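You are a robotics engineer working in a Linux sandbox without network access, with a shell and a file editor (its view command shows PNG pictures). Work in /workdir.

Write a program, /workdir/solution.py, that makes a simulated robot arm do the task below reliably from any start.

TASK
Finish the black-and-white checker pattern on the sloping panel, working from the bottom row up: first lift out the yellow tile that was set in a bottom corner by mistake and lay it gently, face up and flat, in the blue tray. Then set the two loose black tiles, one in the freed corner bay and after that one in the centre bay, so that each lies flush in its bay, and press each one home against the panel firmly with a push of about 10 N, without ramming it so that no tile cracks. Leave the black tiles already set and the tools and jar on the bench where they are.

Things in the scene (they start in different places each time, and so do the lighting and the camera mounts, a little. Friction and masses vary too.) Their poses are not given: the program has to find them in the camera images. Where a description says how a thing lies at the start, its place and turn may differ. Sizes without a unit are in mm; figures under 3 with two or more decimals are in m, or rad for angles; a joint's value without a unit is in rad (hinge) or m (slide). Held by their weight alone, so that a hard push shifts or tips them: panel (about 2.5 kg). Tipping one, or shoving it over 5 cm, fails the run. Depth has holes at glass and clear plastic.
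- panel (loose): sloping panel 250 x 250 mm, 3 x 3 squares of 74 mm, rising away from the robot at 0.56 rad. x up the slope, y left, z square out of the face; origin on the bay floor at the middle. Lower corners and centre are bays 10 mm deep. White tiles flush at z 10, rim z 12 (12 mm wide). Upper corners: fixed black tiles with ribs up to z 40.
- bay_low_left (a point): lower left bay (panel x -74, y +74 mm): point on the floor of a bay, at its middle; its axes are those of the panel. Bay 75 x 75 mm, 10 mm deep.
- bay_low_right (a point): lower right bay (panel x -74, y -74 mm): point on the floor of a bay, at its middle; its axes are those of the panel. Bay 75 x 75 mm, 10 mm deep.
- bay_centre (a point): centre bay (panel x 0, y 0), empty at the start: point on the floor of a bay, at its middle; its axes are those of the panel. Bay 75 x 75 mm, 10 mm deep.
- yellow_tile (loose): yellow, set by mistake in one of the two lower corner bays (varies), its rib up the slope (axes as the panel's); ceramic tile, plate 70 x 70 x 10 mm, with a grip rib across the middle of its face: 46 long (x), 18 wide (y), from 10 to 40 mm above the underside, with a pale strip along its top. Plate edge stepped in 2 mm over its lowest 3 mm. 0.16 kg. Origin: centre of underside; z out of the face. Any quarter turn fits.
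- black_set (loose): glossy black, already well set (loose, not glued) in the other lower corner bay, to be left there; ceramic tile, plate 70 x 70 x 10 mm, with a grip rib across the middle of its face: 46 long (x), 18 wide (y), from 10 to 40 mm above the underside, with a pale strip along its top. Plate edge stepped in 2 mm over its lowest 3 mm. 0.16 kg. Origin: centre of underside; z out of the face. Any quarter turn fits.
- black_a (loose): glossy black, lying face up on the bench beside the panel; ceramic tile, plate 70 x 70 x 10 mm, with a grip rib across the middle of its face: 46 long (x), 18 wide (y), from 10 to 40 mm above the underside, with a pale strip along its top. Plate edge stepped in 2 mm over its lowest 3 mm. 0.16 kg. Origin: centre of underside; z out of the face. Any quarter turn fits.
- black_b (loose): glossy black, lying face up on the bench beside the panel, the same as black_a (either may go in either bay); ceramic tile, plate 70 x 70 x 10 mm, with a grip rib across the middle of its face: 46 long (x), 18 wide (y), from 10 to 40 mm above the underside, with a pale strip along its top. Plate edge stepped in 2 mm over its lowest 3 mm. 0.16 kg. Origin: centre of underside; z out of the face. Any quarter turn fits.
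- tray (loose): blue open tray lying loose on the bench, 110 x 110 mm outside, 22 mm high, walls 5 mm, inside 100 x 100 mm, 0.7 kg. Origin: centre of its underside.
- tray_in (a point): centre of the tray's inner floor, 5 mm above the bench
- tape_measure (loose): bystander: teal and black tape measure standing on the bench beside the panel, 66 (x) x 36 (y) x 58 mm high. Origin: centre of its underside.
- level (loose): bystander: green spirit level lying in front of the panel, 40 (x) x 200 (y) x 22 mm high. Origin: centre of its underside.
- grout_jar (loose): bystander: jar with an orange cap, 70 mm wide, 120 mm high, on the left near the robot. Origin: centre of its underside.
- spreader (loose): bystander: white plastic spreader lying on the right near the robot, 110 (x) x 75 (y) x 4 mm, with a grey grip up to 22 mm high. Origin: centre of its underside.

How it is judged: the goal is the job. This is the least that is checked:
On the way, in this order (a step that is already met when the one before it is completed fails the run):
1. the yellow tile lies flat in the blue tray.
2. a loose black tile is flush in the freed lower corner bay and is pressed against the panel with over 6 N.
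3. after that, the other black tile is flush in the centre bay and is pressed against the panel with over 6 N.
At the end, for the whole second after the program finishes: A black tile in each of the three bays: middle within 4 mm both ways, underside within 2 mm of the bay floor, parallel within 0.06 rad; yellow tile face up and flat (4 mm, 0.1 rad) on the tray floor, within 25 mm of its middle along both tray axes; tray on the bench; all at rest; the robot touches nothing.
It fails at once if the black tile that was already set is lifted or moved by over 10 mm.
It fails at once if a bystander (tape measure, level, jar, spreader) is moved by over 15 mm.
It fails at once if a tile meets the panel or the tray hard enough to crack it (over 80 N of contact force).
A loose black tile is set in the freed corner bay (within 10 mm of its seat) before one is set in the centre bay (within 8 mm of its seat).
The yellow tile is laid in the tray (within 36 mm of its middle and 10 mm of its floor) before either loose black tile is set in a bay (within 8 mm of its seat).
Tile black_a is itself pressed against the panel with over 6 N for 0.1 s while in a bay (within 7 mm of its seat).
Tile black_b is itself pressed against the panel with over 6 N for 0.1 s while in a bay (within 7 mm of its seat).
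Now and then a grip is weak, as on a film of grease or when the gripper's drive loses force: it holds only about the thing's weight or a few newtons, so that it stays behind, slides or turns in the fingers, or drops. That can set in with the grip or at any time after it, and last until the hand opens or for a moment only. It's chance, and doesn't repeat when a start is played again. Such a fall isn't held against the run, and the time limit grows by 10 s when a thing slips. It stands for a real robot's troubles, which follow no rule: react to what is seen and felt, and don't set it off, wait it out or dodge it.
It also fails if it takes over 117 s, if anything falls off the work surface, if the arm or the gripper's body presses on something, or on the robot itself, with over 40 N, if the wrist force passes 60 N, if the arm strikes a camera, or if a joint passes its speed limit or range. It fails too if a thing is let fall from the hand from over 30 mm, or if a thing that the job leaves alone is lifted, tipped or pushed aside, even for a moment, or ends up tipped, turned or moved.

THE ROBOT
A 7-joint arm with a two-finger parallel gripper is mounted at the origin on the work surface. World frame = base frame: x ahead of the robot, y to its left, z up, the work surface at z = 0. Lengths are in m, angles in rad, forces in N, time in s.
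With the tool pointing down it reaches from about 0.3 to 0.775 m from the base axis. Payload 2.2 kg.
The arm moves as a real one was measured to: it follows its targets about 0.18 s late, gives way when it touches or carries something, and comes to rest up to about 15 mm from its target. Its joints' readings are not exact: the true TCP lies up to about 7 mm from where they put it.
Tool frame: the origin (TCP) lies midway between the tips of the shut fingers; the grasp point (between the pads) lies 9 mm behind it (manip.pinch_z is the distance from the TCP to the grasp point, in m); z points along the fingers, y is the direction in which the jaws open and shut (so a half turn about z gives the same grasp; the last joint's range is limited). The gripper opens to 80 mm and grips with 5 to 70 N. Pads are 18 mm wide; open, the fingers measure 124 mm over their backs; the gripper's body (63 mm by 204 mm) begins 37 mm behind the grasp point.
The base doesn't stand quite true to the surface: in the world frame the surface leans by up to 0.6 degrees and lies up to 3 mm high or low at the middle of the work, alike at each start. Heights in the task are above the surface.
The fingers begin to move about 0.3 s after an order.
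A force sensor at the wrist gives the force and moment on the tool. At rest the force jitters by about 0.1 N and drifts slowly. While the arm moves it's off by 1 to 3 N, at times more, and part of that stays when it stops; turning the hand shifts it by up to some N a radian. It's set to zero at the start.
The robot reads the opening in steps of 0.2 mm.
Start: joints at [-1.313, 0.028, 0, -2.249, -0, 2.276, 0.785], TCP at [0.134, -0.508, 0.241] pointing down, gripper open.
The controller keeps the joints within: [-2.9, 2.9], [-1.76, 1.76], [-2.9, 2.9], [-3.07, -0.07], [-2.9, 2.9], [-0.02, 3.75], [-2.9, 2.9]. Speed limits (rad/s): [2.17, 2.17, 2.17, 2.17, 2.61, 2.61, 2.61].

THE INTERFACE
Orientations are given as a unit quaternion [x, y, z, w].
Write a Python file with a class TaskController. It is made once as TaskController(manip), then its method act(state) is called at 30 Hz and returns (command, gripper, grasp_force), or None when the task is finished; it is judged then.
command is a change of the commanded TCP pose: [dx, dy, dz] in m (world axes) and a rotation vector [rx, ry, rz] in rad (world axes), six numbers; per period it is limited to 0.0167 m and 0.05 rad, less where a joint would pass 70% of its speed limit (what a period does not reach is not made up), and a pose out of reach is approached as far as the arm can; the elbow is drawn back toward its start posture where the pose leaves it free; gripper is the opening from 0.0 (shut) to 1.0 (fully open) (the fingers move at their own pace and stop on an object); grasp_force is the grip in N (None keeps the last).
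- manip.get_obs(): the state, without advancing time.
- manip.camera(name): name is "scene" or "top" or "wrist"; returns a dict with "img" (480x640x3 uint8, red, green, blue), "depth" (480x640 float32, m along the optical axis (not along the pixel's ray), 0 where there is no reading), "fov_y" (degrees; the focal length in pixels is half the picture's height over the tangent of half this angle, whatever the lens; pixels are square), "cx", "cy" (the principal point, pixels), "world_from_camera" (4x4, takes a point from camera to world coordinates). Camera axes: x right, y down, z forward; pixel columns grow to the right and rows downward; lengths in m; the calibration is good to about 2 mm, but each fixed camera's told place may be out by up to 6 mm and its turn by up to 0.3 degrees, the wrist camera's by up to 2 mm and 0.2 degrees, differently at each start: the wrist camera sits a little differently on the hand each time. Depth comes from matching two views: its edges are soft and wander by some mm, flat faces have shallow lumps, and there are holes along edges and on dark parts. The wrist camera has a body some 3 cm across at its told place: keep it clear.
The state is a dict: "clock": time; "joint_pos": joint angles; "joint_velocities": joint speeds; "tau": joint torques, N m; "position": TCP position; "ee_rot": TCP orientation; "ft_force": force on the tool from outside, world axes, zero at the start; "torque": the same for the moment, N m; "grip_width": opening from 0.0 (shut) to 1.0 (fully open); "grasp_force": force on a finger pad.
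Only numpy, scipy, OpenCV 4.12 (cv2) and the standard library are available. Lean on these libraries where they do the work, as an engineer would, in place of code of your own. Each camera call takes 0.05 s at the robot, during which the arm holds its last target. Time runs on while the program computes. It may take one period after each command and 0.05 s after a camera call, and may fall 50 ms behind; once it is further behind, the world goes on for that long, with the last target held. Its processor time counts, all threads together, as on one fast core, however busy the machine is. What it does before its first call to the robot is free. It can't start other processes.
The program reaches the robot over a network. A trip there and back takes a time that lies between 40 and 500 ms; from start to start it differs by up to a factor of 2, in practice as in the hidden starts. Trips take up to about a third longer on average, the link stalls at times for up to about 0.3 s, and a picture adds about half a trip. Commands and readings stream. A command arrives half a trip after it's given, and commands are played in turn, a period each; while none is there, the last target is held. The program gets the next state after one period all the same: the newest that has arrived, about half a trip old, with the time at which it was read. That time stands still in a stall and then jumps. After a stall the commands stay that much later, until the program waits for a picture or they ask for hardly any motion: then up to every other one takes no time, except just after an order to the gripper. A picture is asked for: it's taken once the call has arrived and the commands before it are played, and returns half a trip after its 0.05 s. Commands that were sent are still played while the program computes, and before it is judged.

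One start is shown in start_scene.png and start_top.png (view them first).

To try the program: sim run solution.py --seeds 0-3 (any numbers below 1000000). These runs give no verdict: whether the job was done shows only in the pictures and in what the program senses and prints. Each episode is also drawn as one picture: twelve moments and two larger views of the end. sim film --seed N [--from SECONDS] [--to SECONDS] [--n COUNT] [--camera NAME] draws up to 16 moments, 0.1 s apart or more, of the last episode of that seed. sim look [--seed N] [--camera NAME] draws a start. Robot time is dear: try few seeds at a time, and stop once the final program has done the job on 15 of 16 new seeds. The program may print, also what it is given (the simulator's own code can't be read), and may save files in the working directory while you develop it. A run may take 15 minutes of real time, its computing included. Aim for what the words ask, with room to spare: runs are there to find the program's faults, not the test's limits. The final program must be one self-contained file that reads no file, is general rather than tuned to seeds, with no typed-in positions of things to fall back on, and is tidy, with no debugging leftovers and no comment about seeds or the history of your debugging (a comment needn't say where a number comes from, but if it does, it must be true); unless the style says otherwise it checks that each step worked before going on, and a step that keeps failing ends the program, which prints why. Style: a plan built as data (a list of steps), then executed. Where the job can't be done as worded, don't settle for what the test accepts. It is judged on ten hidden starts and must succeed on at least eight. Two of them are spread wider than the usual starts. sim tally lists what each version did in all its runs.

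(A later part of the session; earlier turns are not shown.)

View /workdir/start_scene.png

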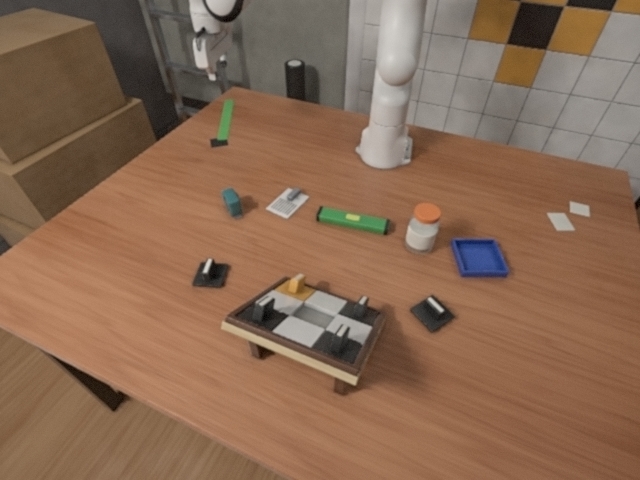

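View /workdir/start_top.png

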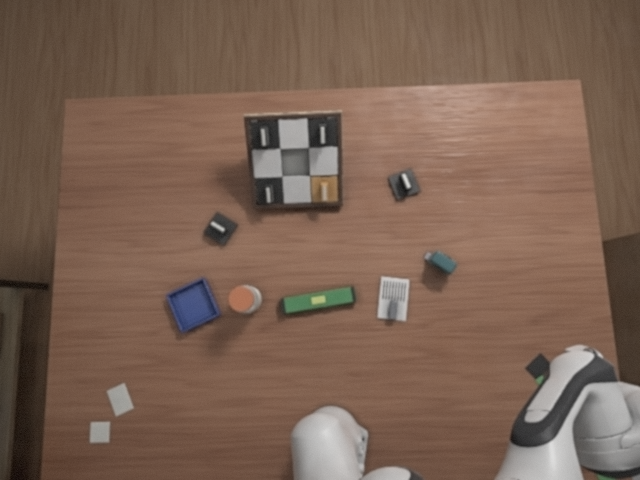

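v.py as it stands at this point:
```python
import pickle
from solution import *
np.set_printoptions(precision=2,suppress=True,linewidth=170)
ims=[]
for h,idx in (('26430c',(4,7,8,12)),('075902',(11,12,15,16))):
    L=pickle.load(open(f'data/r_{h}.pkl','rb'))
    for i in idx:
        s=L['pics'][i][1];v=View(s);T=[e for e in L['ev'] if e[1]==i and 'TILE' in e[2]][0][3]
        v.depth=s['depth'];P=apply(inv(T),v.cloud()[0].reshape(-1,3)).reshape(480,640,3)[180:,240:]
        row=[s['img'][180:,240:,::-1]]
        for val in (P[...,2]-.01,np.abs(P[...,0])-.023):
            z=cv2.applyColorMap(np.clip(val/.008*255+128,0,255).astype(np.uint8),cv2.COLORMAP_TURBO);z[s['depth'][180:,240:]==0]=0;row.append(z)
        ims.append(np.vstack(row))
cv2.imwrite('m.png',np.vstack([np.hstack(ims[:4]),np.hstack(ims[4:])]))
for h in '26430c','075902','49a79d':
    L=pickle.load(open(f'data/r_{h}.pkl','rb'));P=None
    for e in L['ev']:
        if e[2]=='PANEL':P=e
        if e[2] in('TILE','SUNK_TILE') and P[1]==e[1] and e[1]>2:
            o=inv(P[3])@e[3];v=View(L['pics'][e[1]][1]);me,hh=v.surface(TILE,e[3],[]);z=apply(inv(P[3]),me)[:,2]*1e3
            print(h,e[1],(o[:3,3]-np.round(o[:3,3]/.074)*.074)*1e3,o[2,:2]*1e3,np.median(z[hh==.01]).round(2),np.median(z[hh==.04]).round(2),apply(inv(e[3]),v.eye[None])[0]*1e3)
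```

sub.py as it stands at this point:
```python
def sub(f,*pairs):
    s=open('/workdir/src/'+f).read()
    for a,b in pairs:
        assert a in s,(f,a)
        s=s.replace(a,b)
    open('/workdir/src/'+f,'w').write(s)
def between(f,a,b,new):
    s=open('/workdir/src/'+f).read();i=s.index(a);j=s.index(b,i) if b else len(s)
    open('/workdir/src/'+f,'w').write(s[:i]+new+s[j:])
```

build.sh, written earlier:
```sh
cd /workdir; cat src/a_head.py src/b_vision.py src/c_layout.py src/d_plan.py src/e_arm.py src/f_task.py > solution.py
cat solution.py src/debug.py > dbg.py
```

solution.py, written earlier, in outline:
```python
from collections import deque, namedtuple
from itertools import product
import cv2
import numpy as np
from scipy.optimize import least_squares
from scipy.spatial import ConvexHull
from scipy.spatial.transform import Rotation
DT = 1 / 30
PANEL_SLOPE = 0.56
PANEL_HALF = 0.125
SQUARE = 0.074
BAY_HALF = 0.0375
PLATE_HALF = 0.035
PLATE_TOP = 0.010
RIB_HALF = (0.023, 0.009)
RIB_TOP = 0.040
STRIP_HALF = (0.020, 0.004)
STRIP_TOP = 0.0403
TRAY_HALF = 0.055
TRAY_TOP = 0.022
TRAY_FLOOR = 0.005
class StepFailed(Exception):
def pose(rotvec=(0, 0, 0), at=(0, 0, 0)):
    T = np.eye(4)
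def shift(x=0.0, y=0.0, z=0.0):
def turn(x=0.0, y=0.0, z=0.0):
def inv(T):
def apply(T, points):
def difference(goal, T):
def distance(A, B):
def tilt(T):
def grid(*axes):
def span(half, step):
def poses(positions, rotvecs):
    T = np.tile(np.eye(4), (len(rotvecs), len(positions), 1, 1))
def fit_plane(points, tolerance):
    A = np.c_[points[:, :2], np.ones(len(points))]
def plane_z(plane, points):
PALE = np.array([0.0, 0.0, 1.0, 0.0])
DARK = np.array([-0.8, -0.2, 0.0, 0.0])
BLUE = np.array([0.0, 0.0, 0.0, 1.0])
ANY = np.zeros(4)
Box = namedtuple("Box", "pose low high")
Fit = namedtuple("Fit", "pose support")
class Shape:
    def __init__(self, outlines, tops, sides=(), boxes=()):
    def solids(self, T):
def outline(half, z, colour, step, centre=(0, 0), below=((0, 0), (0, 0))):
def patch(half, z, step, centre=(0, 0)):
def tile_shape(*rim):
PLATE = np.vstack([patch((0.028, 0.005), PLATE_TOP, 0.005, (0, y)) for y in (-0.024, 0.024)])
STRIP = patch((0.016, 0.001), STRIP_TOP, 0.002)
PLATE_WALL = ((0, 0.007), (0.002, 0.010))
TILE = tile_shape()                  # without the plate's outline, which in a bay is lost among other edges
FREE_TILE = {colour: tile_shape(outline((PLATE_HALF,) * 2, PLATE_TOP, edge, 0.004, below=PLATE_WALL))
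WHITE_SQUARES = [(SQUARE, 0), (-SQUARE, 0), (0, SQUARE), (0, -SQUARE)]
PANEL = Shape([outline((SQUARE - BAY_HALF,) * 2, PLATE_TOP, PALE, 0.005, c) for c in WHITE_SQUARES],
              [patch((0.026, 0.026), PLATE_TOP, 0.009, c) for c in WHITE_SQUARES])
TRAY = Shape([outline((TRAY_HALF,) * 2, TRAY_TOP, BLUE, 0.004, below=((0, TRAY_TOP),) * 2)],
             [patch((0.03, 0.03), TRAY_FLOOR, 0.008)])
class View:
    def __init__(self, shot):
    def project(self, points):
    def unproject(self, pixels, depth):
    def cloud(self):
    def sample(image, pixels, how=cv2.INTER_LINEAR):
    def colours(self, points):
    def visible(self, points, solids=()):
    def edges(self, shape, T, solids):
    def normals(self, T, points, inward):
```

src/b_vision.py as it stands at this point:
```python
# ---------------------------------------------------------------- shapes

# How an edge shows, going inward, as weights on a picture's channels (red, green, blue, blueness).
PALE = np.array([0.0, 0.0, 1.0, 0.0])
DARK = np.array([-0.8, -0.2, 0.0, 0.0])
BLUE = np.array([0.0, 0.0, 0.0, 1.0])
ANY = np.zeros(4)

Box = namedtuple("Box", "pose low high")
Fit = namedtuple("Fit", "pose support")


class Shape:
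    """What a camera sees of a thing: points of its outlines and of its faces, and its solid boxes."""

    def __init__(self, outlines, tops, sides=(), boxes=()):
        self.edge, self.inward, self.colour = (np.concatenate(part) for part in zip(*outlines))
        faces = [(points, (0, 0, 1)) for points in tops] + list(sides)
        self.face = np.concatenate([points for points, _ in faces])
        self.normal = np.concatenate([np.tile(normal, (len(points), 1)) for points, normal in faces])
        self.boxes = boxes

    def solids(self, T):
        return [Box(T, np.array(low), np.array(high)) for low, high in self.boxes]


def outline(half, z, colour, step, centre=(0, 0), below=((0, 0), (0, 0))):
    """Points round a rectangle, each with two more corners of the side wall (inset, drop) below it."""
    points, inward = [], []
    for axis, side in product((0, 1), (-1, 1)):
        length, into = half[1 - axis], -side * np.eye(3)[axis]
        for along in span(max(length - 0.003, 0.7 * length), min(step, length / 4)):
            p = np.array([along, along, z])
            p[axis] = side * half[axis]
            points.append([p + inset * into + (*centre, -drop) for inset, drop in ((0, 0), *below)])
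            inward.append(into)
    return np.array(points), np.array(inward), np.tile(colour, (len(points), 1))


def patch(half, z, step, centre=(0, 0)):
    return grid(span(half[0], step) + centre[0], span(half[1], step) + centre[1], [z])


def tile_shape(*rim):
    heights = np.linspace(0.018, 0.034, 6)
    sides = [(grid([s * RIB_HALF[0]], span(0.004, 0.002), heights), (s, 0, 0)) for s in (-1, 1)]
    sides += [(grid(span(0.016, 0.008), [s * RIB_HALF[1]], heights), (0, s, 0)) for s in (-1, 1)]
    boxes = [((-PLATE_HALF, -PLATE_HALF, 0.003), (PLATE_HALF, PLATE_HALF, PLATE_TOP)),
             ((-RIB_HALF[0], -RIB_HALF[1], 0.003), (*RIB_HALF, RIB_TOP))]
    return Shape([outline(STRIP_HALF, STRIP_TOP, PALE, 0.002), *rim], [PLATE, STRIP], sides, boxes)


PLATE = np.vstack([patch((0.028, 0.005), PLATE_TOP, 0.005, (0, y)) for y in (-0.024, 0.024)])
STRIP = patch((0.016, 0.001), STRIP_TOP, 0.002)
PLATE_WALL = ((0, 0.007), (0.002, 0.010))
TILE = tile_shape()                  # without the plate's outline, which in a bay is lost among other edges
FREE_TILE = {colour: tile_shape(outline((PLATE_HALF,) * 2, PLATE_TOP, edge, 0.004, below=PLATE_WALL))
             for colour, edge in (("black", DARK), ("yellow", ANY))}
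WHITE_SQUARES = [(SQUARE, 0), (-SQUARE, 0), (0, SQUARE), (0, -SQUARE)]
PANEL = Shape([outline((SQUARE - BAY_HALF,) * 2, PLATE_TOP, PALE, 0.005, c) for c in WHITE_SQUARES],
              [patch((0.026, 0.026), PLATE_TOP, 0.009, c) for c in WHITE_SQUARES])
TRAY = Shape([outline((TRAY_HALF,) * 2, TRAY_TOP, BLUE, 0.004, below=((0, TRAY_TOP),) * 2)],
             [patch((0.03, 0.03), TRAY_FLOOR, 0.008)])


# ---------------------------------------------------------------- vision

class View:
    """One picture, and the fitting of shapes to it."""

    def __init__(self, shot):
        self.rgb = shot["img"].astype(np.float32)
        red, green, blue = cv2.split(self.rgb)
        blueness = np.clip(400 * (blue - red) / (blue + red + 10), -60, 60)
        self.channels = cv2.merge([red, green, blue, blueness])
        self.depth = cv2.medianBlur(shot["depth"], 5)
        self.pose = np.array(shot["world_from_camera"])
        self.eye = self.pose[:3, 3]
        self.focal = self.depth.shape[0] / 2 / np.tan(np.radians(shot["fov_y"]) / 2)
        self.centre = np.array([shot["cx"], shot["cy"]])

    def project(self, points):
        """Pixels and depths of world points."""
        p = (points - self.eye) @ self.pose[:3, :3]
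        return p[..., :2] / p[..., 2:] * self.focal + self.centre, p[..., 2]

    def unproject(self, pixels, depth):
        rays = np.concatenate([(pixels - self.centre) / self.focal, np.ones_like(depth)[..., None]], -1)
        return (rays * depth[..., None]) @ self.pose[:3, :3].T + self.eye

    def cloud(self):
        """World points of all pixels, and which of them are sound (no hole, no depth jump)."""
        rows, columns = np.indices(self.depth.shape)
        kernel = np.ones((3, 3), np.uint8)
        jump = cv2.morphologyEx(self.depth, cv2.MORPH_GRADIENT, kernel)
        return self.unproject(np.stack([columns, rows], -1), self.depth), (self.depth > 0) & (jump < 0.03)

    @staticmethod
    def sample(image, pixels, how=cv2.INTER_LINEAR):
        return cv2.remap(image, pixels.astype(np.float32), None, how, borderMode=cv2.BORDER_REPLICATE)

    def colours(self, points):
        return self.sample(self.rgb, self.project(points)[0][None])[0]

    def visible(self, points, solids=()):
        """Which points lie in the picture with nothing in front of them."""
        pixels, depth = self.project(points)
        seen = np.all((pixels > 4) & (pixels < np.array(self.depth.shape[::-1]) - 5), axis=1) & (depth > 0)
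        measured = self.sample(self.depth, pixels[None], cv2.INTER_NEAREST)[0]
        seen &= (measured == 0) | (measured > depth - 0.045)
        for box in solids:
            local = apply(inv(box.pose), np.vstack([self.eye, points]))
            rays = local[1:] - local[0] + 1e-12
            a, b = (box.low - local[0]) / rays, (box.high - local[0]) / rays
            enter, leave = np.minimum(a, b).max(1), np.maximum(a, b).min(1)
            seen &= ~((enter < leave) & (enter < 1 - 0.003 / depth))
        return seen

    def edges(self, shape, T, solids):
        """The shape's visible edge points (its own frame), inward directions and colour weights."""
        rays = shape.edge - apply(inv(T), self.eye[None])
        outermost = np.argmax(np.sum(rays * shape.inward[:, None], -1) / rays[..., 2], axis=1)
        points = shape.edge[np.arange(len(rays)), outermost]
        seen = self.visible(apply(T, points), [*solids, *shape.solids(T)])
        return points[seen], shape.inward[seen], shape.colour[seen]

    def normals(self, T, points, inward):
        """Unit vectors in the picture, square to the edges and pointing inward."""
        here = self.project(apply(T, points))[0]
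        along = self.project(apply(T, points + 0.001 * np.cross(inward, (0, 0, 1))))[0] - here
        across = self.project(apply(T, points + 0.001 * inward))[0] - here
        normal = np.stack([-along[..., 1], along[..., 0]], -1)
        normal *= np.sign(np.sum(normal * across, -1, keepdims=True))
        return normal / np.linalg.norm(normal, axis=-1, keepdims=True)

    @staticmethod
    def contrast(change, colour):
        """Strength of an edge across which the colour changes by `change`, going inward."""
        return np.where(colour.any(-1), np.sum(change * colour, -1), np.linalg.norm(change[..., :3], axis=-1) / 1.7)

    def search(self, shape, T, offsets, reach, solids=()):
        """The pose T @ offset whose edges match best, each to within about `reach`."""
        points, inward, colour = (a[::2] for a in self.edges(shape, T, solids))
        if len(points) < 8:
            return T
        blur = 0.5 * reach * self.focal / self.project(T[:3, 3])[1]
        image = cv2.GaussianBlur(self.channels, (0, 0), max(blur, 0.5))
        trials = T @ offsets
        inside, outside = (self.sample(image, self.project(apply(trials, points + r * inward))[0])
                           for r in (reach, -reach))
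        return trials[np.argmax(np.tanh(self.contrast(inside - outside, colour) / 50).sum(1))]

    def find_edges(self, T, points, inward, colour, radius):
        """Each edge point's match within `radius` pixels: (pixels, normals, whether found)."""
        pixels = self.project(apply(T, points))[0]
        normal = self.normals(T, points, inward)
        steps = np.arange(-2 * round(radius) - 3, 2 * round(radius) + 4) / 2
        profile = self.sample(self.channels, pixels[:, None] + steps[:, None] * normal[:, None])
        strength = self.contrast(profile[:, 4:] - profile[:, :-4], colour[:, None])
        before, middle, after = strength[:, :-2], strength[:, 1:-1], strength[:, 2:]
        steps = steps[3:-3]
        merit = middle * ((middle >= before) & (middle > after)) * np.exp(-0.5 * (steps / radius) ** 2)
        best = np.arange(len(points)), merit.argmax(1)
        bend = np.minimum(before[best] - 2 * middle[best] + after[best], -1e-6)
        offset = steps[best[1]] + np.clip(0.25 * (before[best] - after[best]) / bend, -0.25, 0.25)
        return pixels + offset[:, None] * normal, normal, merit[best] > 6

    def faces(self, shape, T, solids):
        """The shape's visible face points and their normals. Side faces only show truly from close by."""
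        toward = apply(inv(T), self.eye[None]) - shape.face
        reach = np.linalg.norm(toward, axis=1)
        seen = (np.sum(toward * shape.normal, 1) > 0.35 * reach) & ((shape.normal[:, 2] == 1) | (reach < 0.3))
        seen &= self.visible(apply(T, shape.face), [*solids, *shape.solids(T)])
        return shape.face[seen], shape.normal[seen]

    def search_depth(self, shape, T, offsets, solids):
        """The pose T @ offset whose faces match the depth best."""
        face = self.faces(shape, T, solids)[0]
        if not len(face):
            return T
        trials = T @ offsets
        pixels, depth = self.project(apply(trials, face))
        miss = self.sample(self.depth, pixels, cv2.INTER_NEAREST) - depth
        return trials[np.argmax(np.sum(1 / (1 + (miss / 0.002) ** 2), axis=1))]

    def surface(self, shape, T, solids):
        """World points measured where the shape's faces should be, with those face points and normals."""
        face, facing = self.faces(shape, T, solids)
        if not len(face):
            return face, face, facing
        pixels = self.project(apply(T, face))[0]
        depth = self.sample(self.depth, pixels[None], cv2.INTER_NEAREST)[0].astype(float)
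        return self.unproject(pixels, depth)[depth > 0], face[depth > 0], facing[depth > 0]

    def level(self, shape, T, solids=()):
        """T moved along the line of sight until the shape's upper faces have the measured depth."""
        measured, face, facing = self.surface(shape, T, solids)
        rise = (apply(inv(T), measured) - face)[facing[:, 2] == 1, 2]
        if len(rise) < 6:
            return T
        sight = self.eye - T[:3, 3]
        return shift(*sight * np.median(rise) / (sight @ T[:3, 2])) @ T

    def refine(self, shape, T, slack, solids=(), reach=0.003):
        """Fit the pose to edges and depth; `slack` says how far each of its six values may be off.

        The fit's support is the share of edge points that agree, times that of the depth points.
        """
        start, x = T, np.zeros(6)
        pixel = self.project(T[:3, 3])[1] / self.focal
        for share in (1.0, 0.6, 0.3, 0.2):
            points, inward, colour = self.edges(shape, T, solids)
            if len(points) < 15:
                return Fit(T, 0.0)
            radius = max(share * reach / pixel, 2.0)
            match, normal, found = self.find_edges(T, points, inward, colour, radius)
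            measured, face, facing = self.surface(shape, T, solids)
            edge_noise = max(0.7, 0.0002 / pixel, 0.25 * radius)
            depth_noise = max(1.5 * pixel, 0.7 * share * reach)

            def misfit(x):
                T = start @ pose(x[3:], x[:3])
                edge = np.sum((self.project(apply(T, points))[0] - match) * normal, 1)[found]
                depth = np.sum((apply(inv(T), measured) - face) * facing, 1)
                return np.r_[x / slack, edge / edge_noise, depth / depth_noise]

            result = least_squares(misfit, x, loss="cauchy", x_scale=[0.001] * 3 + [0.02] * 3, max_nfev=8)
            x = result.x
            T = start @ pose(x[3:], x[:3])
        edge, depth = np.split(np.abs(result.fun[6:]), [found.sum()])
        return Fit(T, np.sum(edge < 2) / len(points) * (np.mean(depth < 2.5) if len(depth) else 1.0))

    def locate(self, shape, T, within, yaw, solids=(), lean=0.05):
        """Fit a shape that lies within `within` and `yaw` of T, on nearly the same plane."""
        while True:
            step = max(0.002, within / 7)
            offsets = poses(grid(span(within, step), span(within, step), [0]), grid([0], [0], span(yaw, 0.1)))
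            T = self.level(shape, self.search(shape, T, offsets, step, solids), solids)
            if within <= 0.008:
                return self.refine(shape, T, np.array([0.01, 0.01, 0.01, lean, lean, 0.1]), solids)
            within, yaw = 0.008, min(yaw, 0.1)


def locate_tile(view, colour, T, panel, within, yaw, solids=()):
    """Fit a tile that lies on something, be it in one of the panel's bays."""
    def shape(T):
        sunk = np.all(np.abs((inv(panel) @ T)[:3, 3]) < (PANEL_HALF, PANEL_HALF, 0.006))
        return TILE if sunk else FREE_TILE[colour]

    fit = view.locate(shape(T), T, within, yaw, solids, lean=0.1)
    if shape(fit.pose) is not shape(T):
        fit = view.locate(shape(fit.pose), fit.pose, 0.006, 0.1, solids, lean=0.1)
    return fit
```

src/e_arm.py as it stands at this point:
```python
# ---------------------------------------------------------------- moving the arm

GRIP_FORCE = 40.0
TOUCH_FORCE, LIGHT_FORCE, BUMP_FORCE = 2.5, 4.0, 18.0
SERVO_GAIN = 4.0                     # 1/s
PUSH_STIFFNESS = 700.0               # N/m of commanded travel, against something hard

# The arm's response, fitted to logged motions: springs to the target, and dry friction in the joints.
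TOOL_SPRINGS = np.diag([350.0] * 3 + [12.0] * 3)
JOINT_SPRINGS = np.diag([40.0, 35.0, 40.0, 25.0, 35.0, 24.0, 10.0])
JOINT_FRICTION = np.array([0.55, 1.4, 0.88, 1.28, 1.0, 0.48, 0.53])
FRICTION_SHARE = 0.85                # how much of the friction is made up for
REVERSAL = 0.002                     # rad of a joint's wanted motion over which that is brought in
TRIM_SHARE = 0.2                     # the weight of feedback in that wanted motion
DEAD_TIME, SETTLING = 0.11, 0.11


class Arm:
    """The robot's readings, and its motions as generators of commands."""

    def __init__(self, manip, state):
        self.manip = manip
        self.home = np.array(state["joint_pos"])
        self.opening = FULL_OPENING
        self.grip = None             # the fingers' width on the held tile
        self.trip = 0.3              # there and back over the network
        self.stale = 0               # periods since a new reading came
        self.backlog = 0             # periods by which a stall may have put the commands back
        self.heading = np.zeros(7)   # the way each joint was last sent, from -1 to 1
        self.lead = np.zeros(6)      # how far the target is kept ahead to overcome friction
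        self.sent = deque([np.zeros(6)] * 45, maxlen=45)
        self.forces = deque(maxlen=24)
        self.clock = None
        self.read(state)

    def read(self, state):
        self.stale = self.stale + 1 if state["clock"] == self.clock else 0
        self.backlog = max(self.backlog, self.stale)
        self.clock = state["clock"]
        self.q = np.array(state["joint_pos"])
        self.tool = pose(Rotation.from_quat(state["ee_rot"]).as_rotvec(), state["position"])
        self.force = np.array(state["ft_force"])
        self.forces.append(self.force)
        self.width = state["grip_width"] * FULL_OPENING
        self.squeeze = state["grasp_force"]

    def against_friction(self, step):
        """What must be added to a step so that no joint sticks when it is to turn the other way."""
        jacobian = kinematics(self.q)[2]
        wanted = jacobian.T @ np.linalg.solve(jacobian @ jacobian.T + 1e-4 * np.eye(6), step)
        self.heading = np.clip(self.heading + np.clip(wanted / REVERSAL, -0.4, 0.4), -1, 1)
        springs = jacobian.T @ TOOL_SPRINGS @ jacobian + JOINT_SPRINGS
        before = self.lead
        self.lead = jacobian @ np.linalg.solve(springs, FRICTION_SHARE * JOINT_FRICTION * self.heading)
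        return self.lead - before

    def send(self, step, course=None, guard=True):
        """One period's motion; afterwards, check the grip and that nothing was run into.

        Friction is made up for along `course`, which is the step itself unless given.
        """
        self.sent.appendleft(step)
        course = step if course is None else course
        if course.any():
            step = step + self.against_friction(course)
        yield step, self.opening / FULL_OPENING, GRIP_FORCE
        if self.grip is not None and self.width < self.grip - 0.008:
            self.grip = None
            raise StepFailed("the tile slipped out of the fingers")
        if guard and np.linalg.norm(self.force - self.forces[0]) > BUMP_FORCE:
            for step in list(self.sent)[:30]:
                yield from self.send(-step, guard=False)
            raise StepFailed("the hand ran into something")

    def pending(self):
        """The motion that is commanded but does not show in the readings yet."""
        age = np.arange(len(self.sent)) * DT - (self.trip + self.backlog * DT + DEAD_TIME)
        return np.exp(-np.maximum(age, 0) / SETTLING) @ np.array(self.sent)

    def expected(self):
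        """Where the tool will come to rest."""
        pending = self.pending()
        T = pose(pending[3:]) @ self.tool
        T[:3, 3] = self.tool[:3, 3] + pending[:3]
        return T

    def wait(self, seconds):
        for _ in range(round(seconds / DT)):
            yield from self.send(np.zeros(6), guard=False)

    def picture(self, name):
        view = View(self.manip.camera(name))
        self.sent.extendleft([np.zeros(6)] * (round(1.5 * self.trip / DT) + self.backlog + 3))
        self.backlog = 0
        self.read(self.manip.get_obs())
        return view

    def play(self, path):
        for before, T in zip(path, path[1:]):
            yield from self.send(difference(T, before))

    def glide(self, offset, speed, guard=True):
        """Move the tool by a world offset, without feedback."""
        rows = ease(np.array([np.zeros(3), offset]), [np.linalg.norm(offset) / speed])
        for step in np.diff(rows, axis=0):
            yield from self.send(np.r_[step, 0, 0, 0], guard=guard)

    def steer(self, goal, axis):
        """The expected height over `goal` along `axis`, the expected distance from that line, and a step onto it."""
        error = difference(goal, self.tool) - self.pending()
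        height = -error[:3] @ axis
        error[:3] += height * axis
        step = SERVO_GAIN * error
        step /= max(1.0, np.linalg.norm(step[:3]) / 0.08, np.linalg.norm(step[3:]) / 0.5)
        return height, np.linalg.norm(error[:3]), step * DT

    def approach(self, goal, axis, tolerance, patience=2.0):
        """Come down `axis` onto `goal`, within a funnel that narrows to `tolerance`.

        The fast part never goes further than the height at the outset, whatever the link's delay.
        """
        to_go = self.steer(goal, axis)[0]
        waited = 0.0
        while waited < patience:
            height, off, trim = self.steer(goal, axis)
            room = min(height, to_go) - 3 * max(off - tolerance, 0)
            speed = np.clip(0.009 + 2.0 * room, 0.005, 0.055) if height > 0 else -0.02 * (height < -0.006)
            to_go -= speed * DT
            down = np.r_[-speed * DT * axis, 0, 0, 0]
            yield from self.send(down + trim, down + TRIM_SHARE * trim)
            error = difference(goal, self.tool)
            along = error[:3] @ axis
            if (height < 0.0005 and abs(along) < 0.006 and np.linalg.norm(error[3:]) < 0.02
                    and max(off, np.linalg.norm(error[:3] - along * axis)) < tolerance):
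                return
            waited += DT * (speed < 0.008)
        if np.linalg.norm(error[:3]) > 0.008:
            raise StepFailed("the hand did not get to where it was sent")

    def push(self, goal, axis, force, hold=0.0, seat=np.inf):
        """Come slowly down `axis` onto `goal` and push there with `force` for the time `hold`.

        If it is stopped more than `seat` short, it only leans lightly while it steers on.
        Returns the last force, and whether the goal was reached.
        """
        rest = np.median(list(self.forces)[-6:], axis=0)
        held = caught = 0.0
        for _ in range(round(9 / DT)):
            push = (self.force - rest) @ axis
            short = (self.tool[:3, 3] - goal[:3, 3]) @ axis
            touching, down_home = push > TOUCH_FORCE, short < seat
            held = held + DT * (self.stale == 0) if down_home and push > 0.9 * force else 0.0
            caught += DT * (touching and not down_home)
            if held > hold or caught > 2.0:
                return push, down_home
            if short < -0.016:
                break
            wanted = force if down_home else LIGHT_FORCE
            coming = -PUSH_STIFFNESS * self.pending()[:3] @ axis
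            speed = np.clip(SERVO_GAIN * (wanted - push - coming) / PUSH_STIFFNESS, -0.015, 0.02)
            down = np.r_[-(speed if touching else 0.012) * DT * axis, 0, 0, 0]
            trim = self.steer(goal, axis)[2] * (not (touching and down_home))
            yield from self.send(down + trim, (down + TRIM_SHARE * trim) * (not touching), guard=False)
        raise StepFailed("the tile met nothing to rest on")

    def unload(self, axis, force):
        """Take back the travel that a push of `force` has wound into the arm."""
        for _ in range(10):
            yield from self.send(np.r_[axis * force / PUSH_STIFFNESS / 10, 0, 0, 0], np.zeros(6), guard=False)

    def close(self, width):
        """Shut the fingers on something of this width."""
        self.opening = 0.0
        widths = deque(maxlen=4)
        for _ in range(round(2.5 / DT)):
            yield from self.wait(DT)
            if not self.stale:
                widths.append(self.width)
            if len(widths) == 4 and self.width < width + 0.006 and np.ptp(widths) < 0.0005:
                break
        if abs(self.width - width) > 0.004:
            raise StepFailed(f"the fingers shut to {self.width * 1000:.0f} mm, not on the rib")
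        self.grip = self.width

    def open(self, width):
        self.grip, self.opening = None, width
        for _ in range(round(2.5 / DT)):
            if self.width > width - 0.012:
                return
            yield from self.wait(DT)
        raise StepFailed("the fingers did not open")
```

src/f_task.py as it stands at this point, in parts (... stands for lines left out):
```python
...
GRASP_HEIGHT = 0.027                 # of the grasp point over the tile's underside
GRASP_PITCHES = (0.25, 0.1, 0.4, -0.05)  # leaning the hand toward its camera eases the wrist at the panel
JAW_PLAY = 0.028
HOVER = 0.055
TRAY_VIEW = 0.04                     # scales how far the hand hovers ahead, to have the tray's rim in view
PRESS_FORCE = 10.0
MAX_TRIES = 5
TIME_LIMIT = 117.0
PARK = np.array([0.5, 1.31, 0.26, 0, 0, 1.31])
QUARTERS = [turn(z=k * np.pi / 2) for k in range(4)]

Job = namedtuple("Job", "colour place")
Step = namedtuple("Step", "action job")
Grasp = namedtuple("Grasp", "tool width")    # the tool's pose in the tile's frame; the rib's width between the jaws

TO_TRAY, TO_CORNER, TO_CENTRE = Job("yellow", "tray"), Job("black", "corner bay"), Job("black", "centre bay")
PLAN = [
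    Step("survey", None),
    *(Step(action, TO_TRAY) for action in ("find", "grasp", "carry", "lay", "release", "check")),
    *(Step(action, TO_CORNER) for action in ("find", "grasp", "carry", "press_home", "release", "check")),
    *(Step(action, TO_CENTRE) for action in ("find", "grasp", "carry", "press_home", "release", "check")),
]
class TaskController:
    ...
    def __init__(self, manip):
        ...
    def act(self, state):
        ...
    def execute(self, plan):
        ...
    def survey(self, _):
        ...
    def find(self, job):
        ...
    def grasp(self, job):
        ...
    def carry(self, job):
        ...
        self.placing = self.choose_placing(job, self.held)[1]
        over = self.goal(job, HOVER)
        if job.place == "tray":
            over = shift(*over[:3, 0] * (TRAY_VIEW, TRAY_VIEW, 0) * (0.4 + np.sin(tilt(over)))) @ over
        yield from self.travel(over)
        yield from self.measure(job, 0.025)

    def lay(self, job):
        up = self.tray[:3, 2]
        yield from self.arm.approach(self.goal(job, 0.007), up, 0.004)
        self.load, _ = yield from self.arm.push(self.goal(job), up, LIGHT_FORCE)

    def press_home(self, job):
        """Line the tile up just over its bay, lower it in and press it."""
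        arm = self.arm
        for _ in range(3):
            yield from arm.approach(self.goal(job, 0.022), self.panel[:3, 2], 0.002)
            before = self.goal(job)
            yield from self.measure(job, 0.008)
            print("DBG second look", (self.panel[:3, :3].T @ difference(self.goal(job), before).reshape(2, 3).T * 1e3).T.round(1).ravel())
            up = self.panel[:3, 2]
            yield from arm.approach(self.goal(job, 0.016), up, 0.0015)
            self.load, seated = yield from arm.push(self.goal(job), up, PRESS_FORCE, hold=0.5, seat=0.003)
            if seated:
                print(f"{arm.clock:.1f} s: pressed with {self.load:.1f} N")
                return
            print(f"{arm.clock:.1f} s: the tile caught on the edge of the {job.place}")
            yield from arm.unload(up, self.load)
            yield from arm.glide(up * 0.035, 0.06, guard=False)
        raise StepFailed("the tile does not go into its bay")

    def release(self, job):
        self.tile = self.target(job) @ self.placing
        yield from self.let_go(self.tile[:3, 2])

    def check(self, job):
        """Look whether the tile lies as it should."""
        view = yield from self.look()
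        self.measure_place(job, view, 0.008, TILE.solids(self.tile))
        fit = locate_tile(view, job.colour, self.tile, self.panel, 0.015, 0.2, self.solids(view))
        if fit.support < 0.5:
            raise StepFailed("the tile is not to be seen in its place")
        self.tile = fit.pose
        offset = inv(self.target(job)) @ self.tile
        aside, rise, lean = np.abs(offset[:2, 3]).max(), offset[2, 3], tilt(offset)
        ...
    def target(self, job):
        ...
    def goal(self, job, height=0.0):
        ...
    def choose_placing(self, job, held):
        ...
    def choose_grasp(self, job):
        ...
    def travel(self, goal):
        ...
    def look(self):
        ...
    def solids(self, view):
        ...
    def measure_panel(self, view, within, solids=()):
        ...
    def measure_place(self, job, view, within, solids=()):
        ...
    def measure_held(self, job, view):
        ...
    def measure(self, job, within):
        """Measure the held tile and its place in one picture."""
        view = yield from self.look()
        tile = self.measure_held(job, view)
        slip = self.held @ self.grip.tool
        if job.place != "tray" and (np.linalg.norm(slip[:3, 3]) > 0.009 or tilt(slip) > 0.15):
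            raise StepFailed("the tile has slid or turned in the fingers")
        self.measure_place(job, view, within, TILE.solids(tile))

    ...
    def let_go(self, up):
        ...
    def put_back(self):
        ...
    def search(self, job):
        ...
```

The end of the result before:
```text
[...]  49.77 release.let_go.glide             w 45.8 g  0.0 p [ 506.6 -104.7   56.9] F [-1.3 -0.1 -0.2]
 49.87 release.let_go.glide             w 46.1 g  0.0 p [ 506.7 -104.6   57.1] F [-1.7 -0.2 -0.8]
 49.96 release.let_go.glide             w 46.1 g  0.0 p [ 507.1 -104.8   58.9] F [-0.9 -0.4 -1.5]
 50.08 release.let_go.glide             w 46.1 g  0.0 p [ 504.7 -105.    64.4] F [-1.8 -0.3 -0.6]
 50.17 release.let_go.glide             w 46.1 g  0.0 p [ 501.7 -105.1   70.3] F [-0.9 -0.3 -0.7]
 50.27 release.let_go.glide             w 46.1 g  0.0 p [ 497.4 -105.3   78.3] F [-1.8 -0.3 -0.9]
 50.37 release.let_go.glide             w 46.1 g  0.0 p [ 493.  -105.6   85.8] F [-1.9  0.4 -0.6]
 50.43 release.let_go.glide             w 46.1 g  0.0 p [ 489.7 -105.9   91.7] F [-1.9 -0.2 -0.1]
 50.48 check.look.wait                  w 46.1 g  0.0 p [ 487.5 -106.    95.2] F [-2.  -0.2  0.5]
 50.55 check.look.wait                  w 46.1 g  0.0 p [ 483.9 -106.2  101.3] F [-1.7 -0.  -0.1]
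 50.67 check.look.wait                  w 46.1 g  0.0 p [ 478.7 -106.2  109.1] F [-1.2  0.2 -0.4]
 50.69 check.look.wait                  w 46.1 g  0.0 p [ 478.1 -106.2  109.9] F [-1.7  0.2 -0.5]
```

```bash
cd /workdir; cat > v.py <<'E'
import pickle,cProfile,pstats,sys
from solution import *
np.set_printoptions(precision=2,suppress=True,linewidth=170)
for h in '26430c','075902':
    T=pickle.load(open(f'data/r_{h}.pkl','rb'))['ticks'];seg=[]
    for i,t in enumerate(T):
        if t[2].endswith('push'): seg.append(t)
        elif seg:
            a=seg[0][4];J=kinematics(seg[-1][0]['joint_pos'])[2];C=J@np.linalg.solve(J.T@TOOL_SPRINGS@J+JOINT_SPRINGS,J.T)
            cmd=np.cumsum([-s[1][0][:3]@a for s in seg]);x=np.array([-(s[0]['position']-seg[0][0]['position'])@a for s in seg]);F=np.array([s[0]['ft_force']@a for s in seg]);F-=F[:5].mean()
            print(seg[0][2],'model',round(1/(a@C[:3,:3]@a)),round(a@np.linalg.inv(C[:3,:3])@a),'\n  wind',((cmd[:-10]-x[10:])*1e3)[::-6][::-1][-12:],'\n  F   ',F[10:][::-6][::-1][-12:]);seg=[]
class M:
    pinch_z=.0088
    def __init__(s,d): s.d=d
    def camera(s,n): return s.d[n]
    def get_obs(s): return s.d['st']
d=pickle.load(open('data/start4.pkl','rb'));c=TaskController(M(d));c.arm=Arm(c.manip,d['st'])
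cProfile.run('list(c.survey(None))','/tmp/p');pstats.Stats('/tmp/p').sort_stats('cumtime').print_stats(16)
E
OMP_NUM_THREADS=1 python v.py; sim tally
```

```text
lay.push model 512 550 
  wind [-3.3  -3.12 -2.61 -2.3  -0.64  1.65] 
  F    [0.6  0.4  0.37 0.06 1.77 3.26]
find.put_back.push model 464 510 
  wind [-1.73 -1.   -1.43 -1.43 -1.19 -0.47  1.7   3.05] 
  F    [-0.43  0.12 -0.06 -0.55 -0.4   0.79  2.13  2.79]
press_home.push model 858 899 
  wind [-2.23 -1.66 -1.54 -1.4  -0.93 -0.63  1.6   3.43  4.98  5.53  5.58  5.14] 
  F    [ 0.52  0.36 -0.08  0.15  0.23  1.89  4.96  6.78  8.27  9.77 10.18 10.76]
press_home.push model 952 995 
  wind [-0.8   0.21 -0.07 -0.13 -0.56 -0.01  0.61  2.78  4.54  4.63  3.76] 
  F    [ 0.52 -0.25 -0.15  0.21  0.21 -0.01  4.79  7.2  10.01 11.78 11.45]
lay.push model 530 569 
  wind [ 5.07  7.42  9.77 11.32  8.28  9.7  10.16 11.59  9.81 10.24 11.34 10.99] 
  F    [1.35 2.02 2.34 1.65 2.94 1.82 2.5  1.49 2.59 2.42 3.03 2.83]
lay.push model 535 583 
  wind [-2.7  -2.4  -2.48 -1.23  1.09  2.6 ] 
  F    [0.09 0.35 0.15 1.7  2.62 3.62]
press_home.push model 864 884 
  wind [-3.35 -3.22 -3.29 -3.05 -3.21 -1.88  0.13  2.09  2.91  4.17  5.88  4.75] 
  F    [-0.44  0.09 -0.18 -0.48  1.63  1.47  5.46  5.31  5.9   9.58 11.17 12.58]
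press_home.push model 836 872 
  wind [ 0.06 -0.16  0.29 -0.07  0.98  3.38  6.04  8.13  8.85  9.12  9.65  9.85] 
  F    [ 0.3   0.45  0.42  0.49  4.37  4.69  6.89  8.72  9.19  9.45 10.07 10.13]
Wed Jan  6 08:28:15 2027    /tmp/p

         172002 function calls (171813 primitive calls) in 3.128 seconds

   Ordered by: cumulative time
   List reduced from 378 to 16 due to restriction <16>

   ncalls  tottime  percall  cumtime  percall filename:lineno(function)
        1    0.000    0.000    3.128    3.128 {built-in method builtins.exec}
        1    0.002    0.002    3.128    3.128 <string>:1(<module>)
        2    0.000    0.000    3.126    1.563 /workdir/solution.py:947(survey)
        2    0.024    0.012    1.295    0.647 /workdir/solution.py:401(__init__)
        2    0.001    0.001    1.259    0.630 /workdir/solution.py:199(cloud)
        6    0.002    0.000    1.173    0.196 /workdir/solution.py:341(locate)
       38    1.034    0.027    1.035    0.027 /workdir/solution.py:195(unproject)
        1    0.007    0.007    0.996    0.996 /workdir/solution.py:448(tiles)
        4    0.000    0.000    0.969    0.242 /workdir/solution.py:352(locate_tile)
       12    0.017    0.001    0.813    0.068 /workdir/solution.py:249(search)
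       36    0.004    0.000    0.644    0.018 /workdir/solution.py:257(<genexpr>)
        3    0.001    0.000    0.559    0.186 /workdir/solution.py:781(picture)
        3    0.005    0.002    0.557    0.186 /workdir/solution.py:179(__init__)
        3    0.528    0.176    0.528    0.176 {merge}
     1259    0.404    0.000    0.404    0.000 /workdir/solution.py:190(project)
        6    0.001    0.000    0.339    0.056 /workdir/solution.py:312(refine)


version 1, probe0.py: 12 runs, on seeds 0-11; peak wrist force 0 N, highest fall 0 mm, largest shift of a thing to be left alone 0 mm
version 2, probe1.py: 1 runs, on seeds 0; peak wrist force 19 N, highest fall 0 mm, largest shift of a thing to be left alone 0 mm
version 3, dbg.py: 1 runs, on seeds 2; peak wrist force 8 N, highest fall 0 mm, largest shift of a thing to be left alone 0 mm
version 4, dbg.py: 2 runs, on seeds 0,3; peak wrist force 10 N, highest fall 0 mm, largest shift of a thing to be left alone 0 mm
version 5, dbg.py: 2 runs, on seeds 0,3; peak wrist force 15 N, highest fall 0 mm, largest shift of a thing to be left alone 1 mm
The program as it stands hasn't run.
```

```bash
cd /workdir; python - <<'E'
from sub import *
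sub('b_vision.py',('''        rows, columns = np.indices(self.depth.shape)
''','''        pixels = np.dstack(np.indices(self.depth.shape, np.float32)[::-1])
'''),('''        return self.unproject(np.stack([columns, rows], -1), self.depth), (self''','''        return self.unproject(pixels, self.depth), (self'''),
('''        rays = np.concatenate([(pixels - self.centre) / self.focal, np.ones_like(depth)[..., None]], -1)
        return (rays * depth[..., None]) @ self.pose[:3, :3].T + self.eye
''','''        to_ray = self.pose[:3, :3] @ np.c_[np.eye(3, 2), np.r_[-self.centre, self.focal]] / self.focal
        rays = cv2.transform(pixels.reshape(-1, 1, 2), to_ray).reshape(*depth.shape, 3)
        return rays * depth[..., None] + self.eye.astype(rays.dtype)
'''))
sub('e_arm.py',("PUSH_STIFFNESS = 700.0               # N/m of commanded travel, against something hard\n",""),("GRIP_FORCE = 40.0","GRIP_FORCE = 50.0"),
('''    def against_friction(self, step):
        """What must be added to a step so that no joint sticks when it is to turn the other way."""
        jacobian = kinematics(self.q)[2]
''','''    def compliance(self):
        """The Jacobian, and how far the tool's target must lead for a unit torque at each joint."""
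        jacobian = kinematics(self.q)[2]
        return jacobian, jacobian @ np.linalg.inv(jacobian.T @ TOOL_SPRINGS @ jacobian + JOINT_SPRINGS)

    def stiffness(self, axis):
        """N/m of commanded travel against something hard; on the high side, so that a push does not overshoot."""
        jacobian, lead = self.compliance()
        return 1.25 * axis @ np.linalg.inv(lead[:3] @ jacobian[:3].T) @ axis

    def against_friction(self, step):
        """What must be added to a step so that no joint sticks when it is to turn the other way."""
        jacobian, lead = self.compliance()
'''),('''        springs = jacobian.T @ TOOL_SPRINGS @ jacobian + JOINT_SPRINGS
        before = self.lead
        self.lead = jacobian @ np.linalg.solve(springs, FRICTION_SHARE * JOINT_FRICTION * self.heading)
''','''        before, self.lead = self.lead, lead @ (FRICTION_SHARE * JOINT_FRICTION * self.heading)
'''),("        held = caught = 0.0\n","        stiffness = self.stiffness(axis)\n        held = caught = 0.0\n"),
("force / PUSH_STIFFNESS / 10","force / stiffness / 10"),("        for _ in range(10):\n","        stiffness = self.stiffness(axis)\n        for _ in range(10):\n"),("PUSH_STIFFNESS","stiffness"),
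("wanted = force if down_home else LIGHT_FORCE","wanted = force if down_home else LIGHT_FORCE"),
("push > 0.9 * force","push > force - 1"))
between('f_task.py','    def lay(','    def release(','''    def lay(self, job):
        """Lower the tile until it rests on the tray's floor."""
        for _ in range(3):
            yield from self.arm.approach(self.goal(job, 0.007), self.tray[:3, 2], 0.004)
            if (yield from self.seat(job, LIGHT_FORCE, hold=0.0, within=0.007)):
                return
        raise StepFailed("the tile does not go into the tray")

    def press_home(self, job):
        """Line the tile up just over its bay, lower it in and press it."""
        for _ in range(3):
            yield from self.arm.approach(self.goal(job, 0.020), self.panel[:3, 2], 0.002)
            before = self.goal(job)
            yield from self.measure(job, 0.008)
            print("DBG second look", (self.panel[:3, :3].T @ difference(self.goal(job), before).reshape(2, 3).T * 1e3).T.round(1).ravel())
            yield from self.arm.approach(self.goal(job, 0.016), self.panel[:3, 2], 0.0015)
            if (yield from self.seat(job, PRESS_FORCE, hold=0.5, within=0.003)):
                print(f"{self.arm.clock:.1f} s: pressed with {self.load:.1f} N")
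                return
        raise StepFailed("the tile does not go into its bay")

    def seat(self, job, force, hold, within):
        """Push the tile onto its place. If it catches on an edge, lift it and measure anew."""
        arm, up = self.arm, self.target(job)[:3, 2]
        self.load, seated = yield from arm.push(self.goal(job), up, force, hold, within)
        if not seated:
            print(f"{arm.clock:.1f} s: the tile caught on the edge of the {job.place}")
            yield from arm.unload(up, self.load)
            yield from arm.glide(up * 0.04, 0.08, guard=False)
            yield from self.carry(job)
        return seated

''')
sub('f_task.py',("TIME_LIMIT = 117.0\n",""),
('''        slip = self.held @ self.grip.tool
        if job.place != "tray" and (np.linalg.norm(slip[:3, 3]) > 0.009 or tilt(slip) > 0.15):
''','''        slip = self.held @ self.grip.tool
        print("DBG slip", (difference(inv(self.held), self.grip.tool) * 1e3).round(1))
        if job.place != "tray" and (distance(inv(self.held), self.grip.tool) > 0.011 or tilt(slip) > 0.2):
'''))
E
sh build.sh; OMP_NUM_THREADS=1 python off.py data/start{0,1}.pkl | grep survey; sim run dbg.py --seeds 1,4,5,10
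```

```text
data/start0.pkl survey 2.27 [0.513 0.063] 0.074 [ 0.422 -0.409] [array([ 0.578, -0.383]), array([0.375, 0.423])]
data/start1.pkl survey 1.70 [0.52  0.114] -0.074 [0.68  0.222] [array([ 0.548, -0.381]), array([0.534, 0.412])]
seed 1: ran (42.33 s, 3.85 s of it while the program computed)
  peaks (forces smoothed over 0.04 s; joint_speed as a share of its limit): {'wrist_N': 11.29, 'joint_speed': 0.51}
  printed:
    DBG slip [ -0.9  -1.7  -2.6 -20.9  -2.4  -2.4]
    20.7 s: check (yellow tile to tray) failed: the tray is not where it was seen
    27.6 s: find (yellow tile to tray) failed: the tile is nowhere to be seen lying face up
    31.9 s: find (yellow tile to tray) failed: the tile is nowhere to be seen lying face up
    36.4 s: find (yellow tile to tray) failed: the tile is nowhere to be seen lying face up
    40.6 s: find (yellow tile to tray) failed: the tile is nowhere to be seen lying face up
    Giving up after 5 tries: the tile is nowhere to be seen lying face up
    log 303cef trip 0.28
seed 4: ran (53.88 s, 3.48 s of it while the program computed)
  peaks (forces smoothed over 0.04 s; joint_speed as a share of its limit): {'wrist_N': 8.8, 'joint_speed': 0.48}
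  printed:
    DBG slip [ 2.  -1.6 -0.2 -0.3  8.3 -2.8]
    18.6 s: yellow tile in the tray: 2.5 mm off the middle, 1.0 mm high, tilted 0.004 rad
    DBG slip [ -0.5  -1.6   1.  -12.4   6.9   4.9]
    DBG slip [ -0.6  -1.7   0.6 -26.9   5.7   7.1]
    DBG second look [ -0.5  -0.1  -0.    9.8 -11.1  -3. ]
    33.0 s: pressed with 9.8 N
    35.3 s: black tile in the corner bay: 3.2 mm off the middle, 0.0 mm high, tilted 0.014 rad
    DBG slip [  3.1  -0.7   1.3   0.8 -26.1   0.7]
    DBG slip [  3.1  -0.7   1.3   0.5 -25.    0.2]
    DBG second look [-0.  -0.2  0.1  2.1 -1.4  1. ]
    49.9 s: pressed with 9.5 N
    52.1 s: black tile in the centre bay: 2.9 mm off the middle, 0.2 mm high, tilted 0.003 rad
    Finished after 52.1 s
    log 0b8aa0 trip 0.16
seed 5: ran (64.68 s, 3.01 s of it while the program computed)
  peaks (forces smoothed over 0.04 s; joint_speed as a share of its limit): {'wrist_N': 14.55, 'joint_speed': 0.56}
  printed:
    DBG slip [  1.9  -0.2  -0.6 -12.4 -15.9  -8.3]
    19.1 s: yellow tile in the tray: 2.4 mm off the middle, 1.2 mm high, tilted 0.004 rad
    26.4 s: grasp (black tile to corner bay) failed: the tile slipped out of the fingers
    DBG slip [ 0.9  0.2  0.9 -4.5 14.5 -3.7]
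    DBG slip [ 0.9  0.1  0.7 -6.2 19.5 -2.3]
    DBG second look [-0.2 -0.  -0.3  3.1 -5.9  0.7]
    43.4 s: pressed with 9.4 N
    45.8 s: black tile in the corner bay: 3.0 mm off the middle, -0.1 mm high, tilted 0.003 rad
    DBG slip [  0.    1.1   0.    0.3 -14.1 -16.1]
    DBG slip [ -0.    1.5  -0.8  33.2 -15.3 -12.8]
    DBG second look [ -0.1  -0.4  -0.9   1.1 -33.    3. ]
    60.6 s: pressed with 9.3 N
    63.0 s: black tile in the centre bay: 2.7 mm off the middle, 0.1 mm high, tilted 0.007 rad
    Finished after 63.0 s
    log 23d8da trip 0.22
seed 10: ran (71.21 s, 2.67 s of it while the program computed)
  peaks (forces smoothed over 0.04 s; joint_speed as a share of its limit): {'wrist_N': 8.6, 'joint_speed': 0.56}
  printed:
    DBG slip [ 1.7 -2.   0.1 -2.9 -5.9 -1.5]
    19.1 s: yellow tile in the tray: 0.3 mm off the middle, 1.1 mm high, tilted 0.005 rad
    DBG slip [  2.5  -1.9   0.9  10.8 -25.2  -5.8]
    DBG slip [  2.8  -2.6   0.4  -3.8 -45.6   4.1]
    DBG second look [  0.3  -0.8  -0.4 -12.6 -18.6   6.6]
    38.9 s: the tile caught on the edge of the corner bay
    DBG slip [  2.7  -1.8   0.7   8.4 -36.4 -15.3]
    DBG slip [  2.8  -1.7   0.6  16.  -42.6 -11. ]
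    DBG second look [-0.3 -0.  -0.2  6.3 -8.8  3.7]
    48.8 s: pressed with 9.5 N
    51.2 s: black tile in the corner bay: 2.6 mm off the middle, -0.1 mm high, tilted 0.003 rad
    DBG slip [  1.8  -1.7   0.1  11.4 -29.   -9.9]
    DBG slip [  2.1  -1.8  -0.2  11.5 -43.7  -5.9]
    DBG second look [  0.3   0.   -0.1  -0.  -16.1   4.4]
    67.2 s: pressed with 9.7 N
    69.7 s: black tile in the centre bay: 2.6 mm off the middle, -0.0 mm high, tilted 0.003 rad
    Finished after 69.7 s
    log 333291 trip 0.24
seed 1 drawn, picture: /workdir/pics/film_22_1.png
seed 4 drawn, picture: /workdir/pics/film_22_4.png
seed 5 drawn, picture: /workdir/pics/film_22_5.png
seed 10 drawn, picture: /workdir/pics/film_22_10.png
4 run
```

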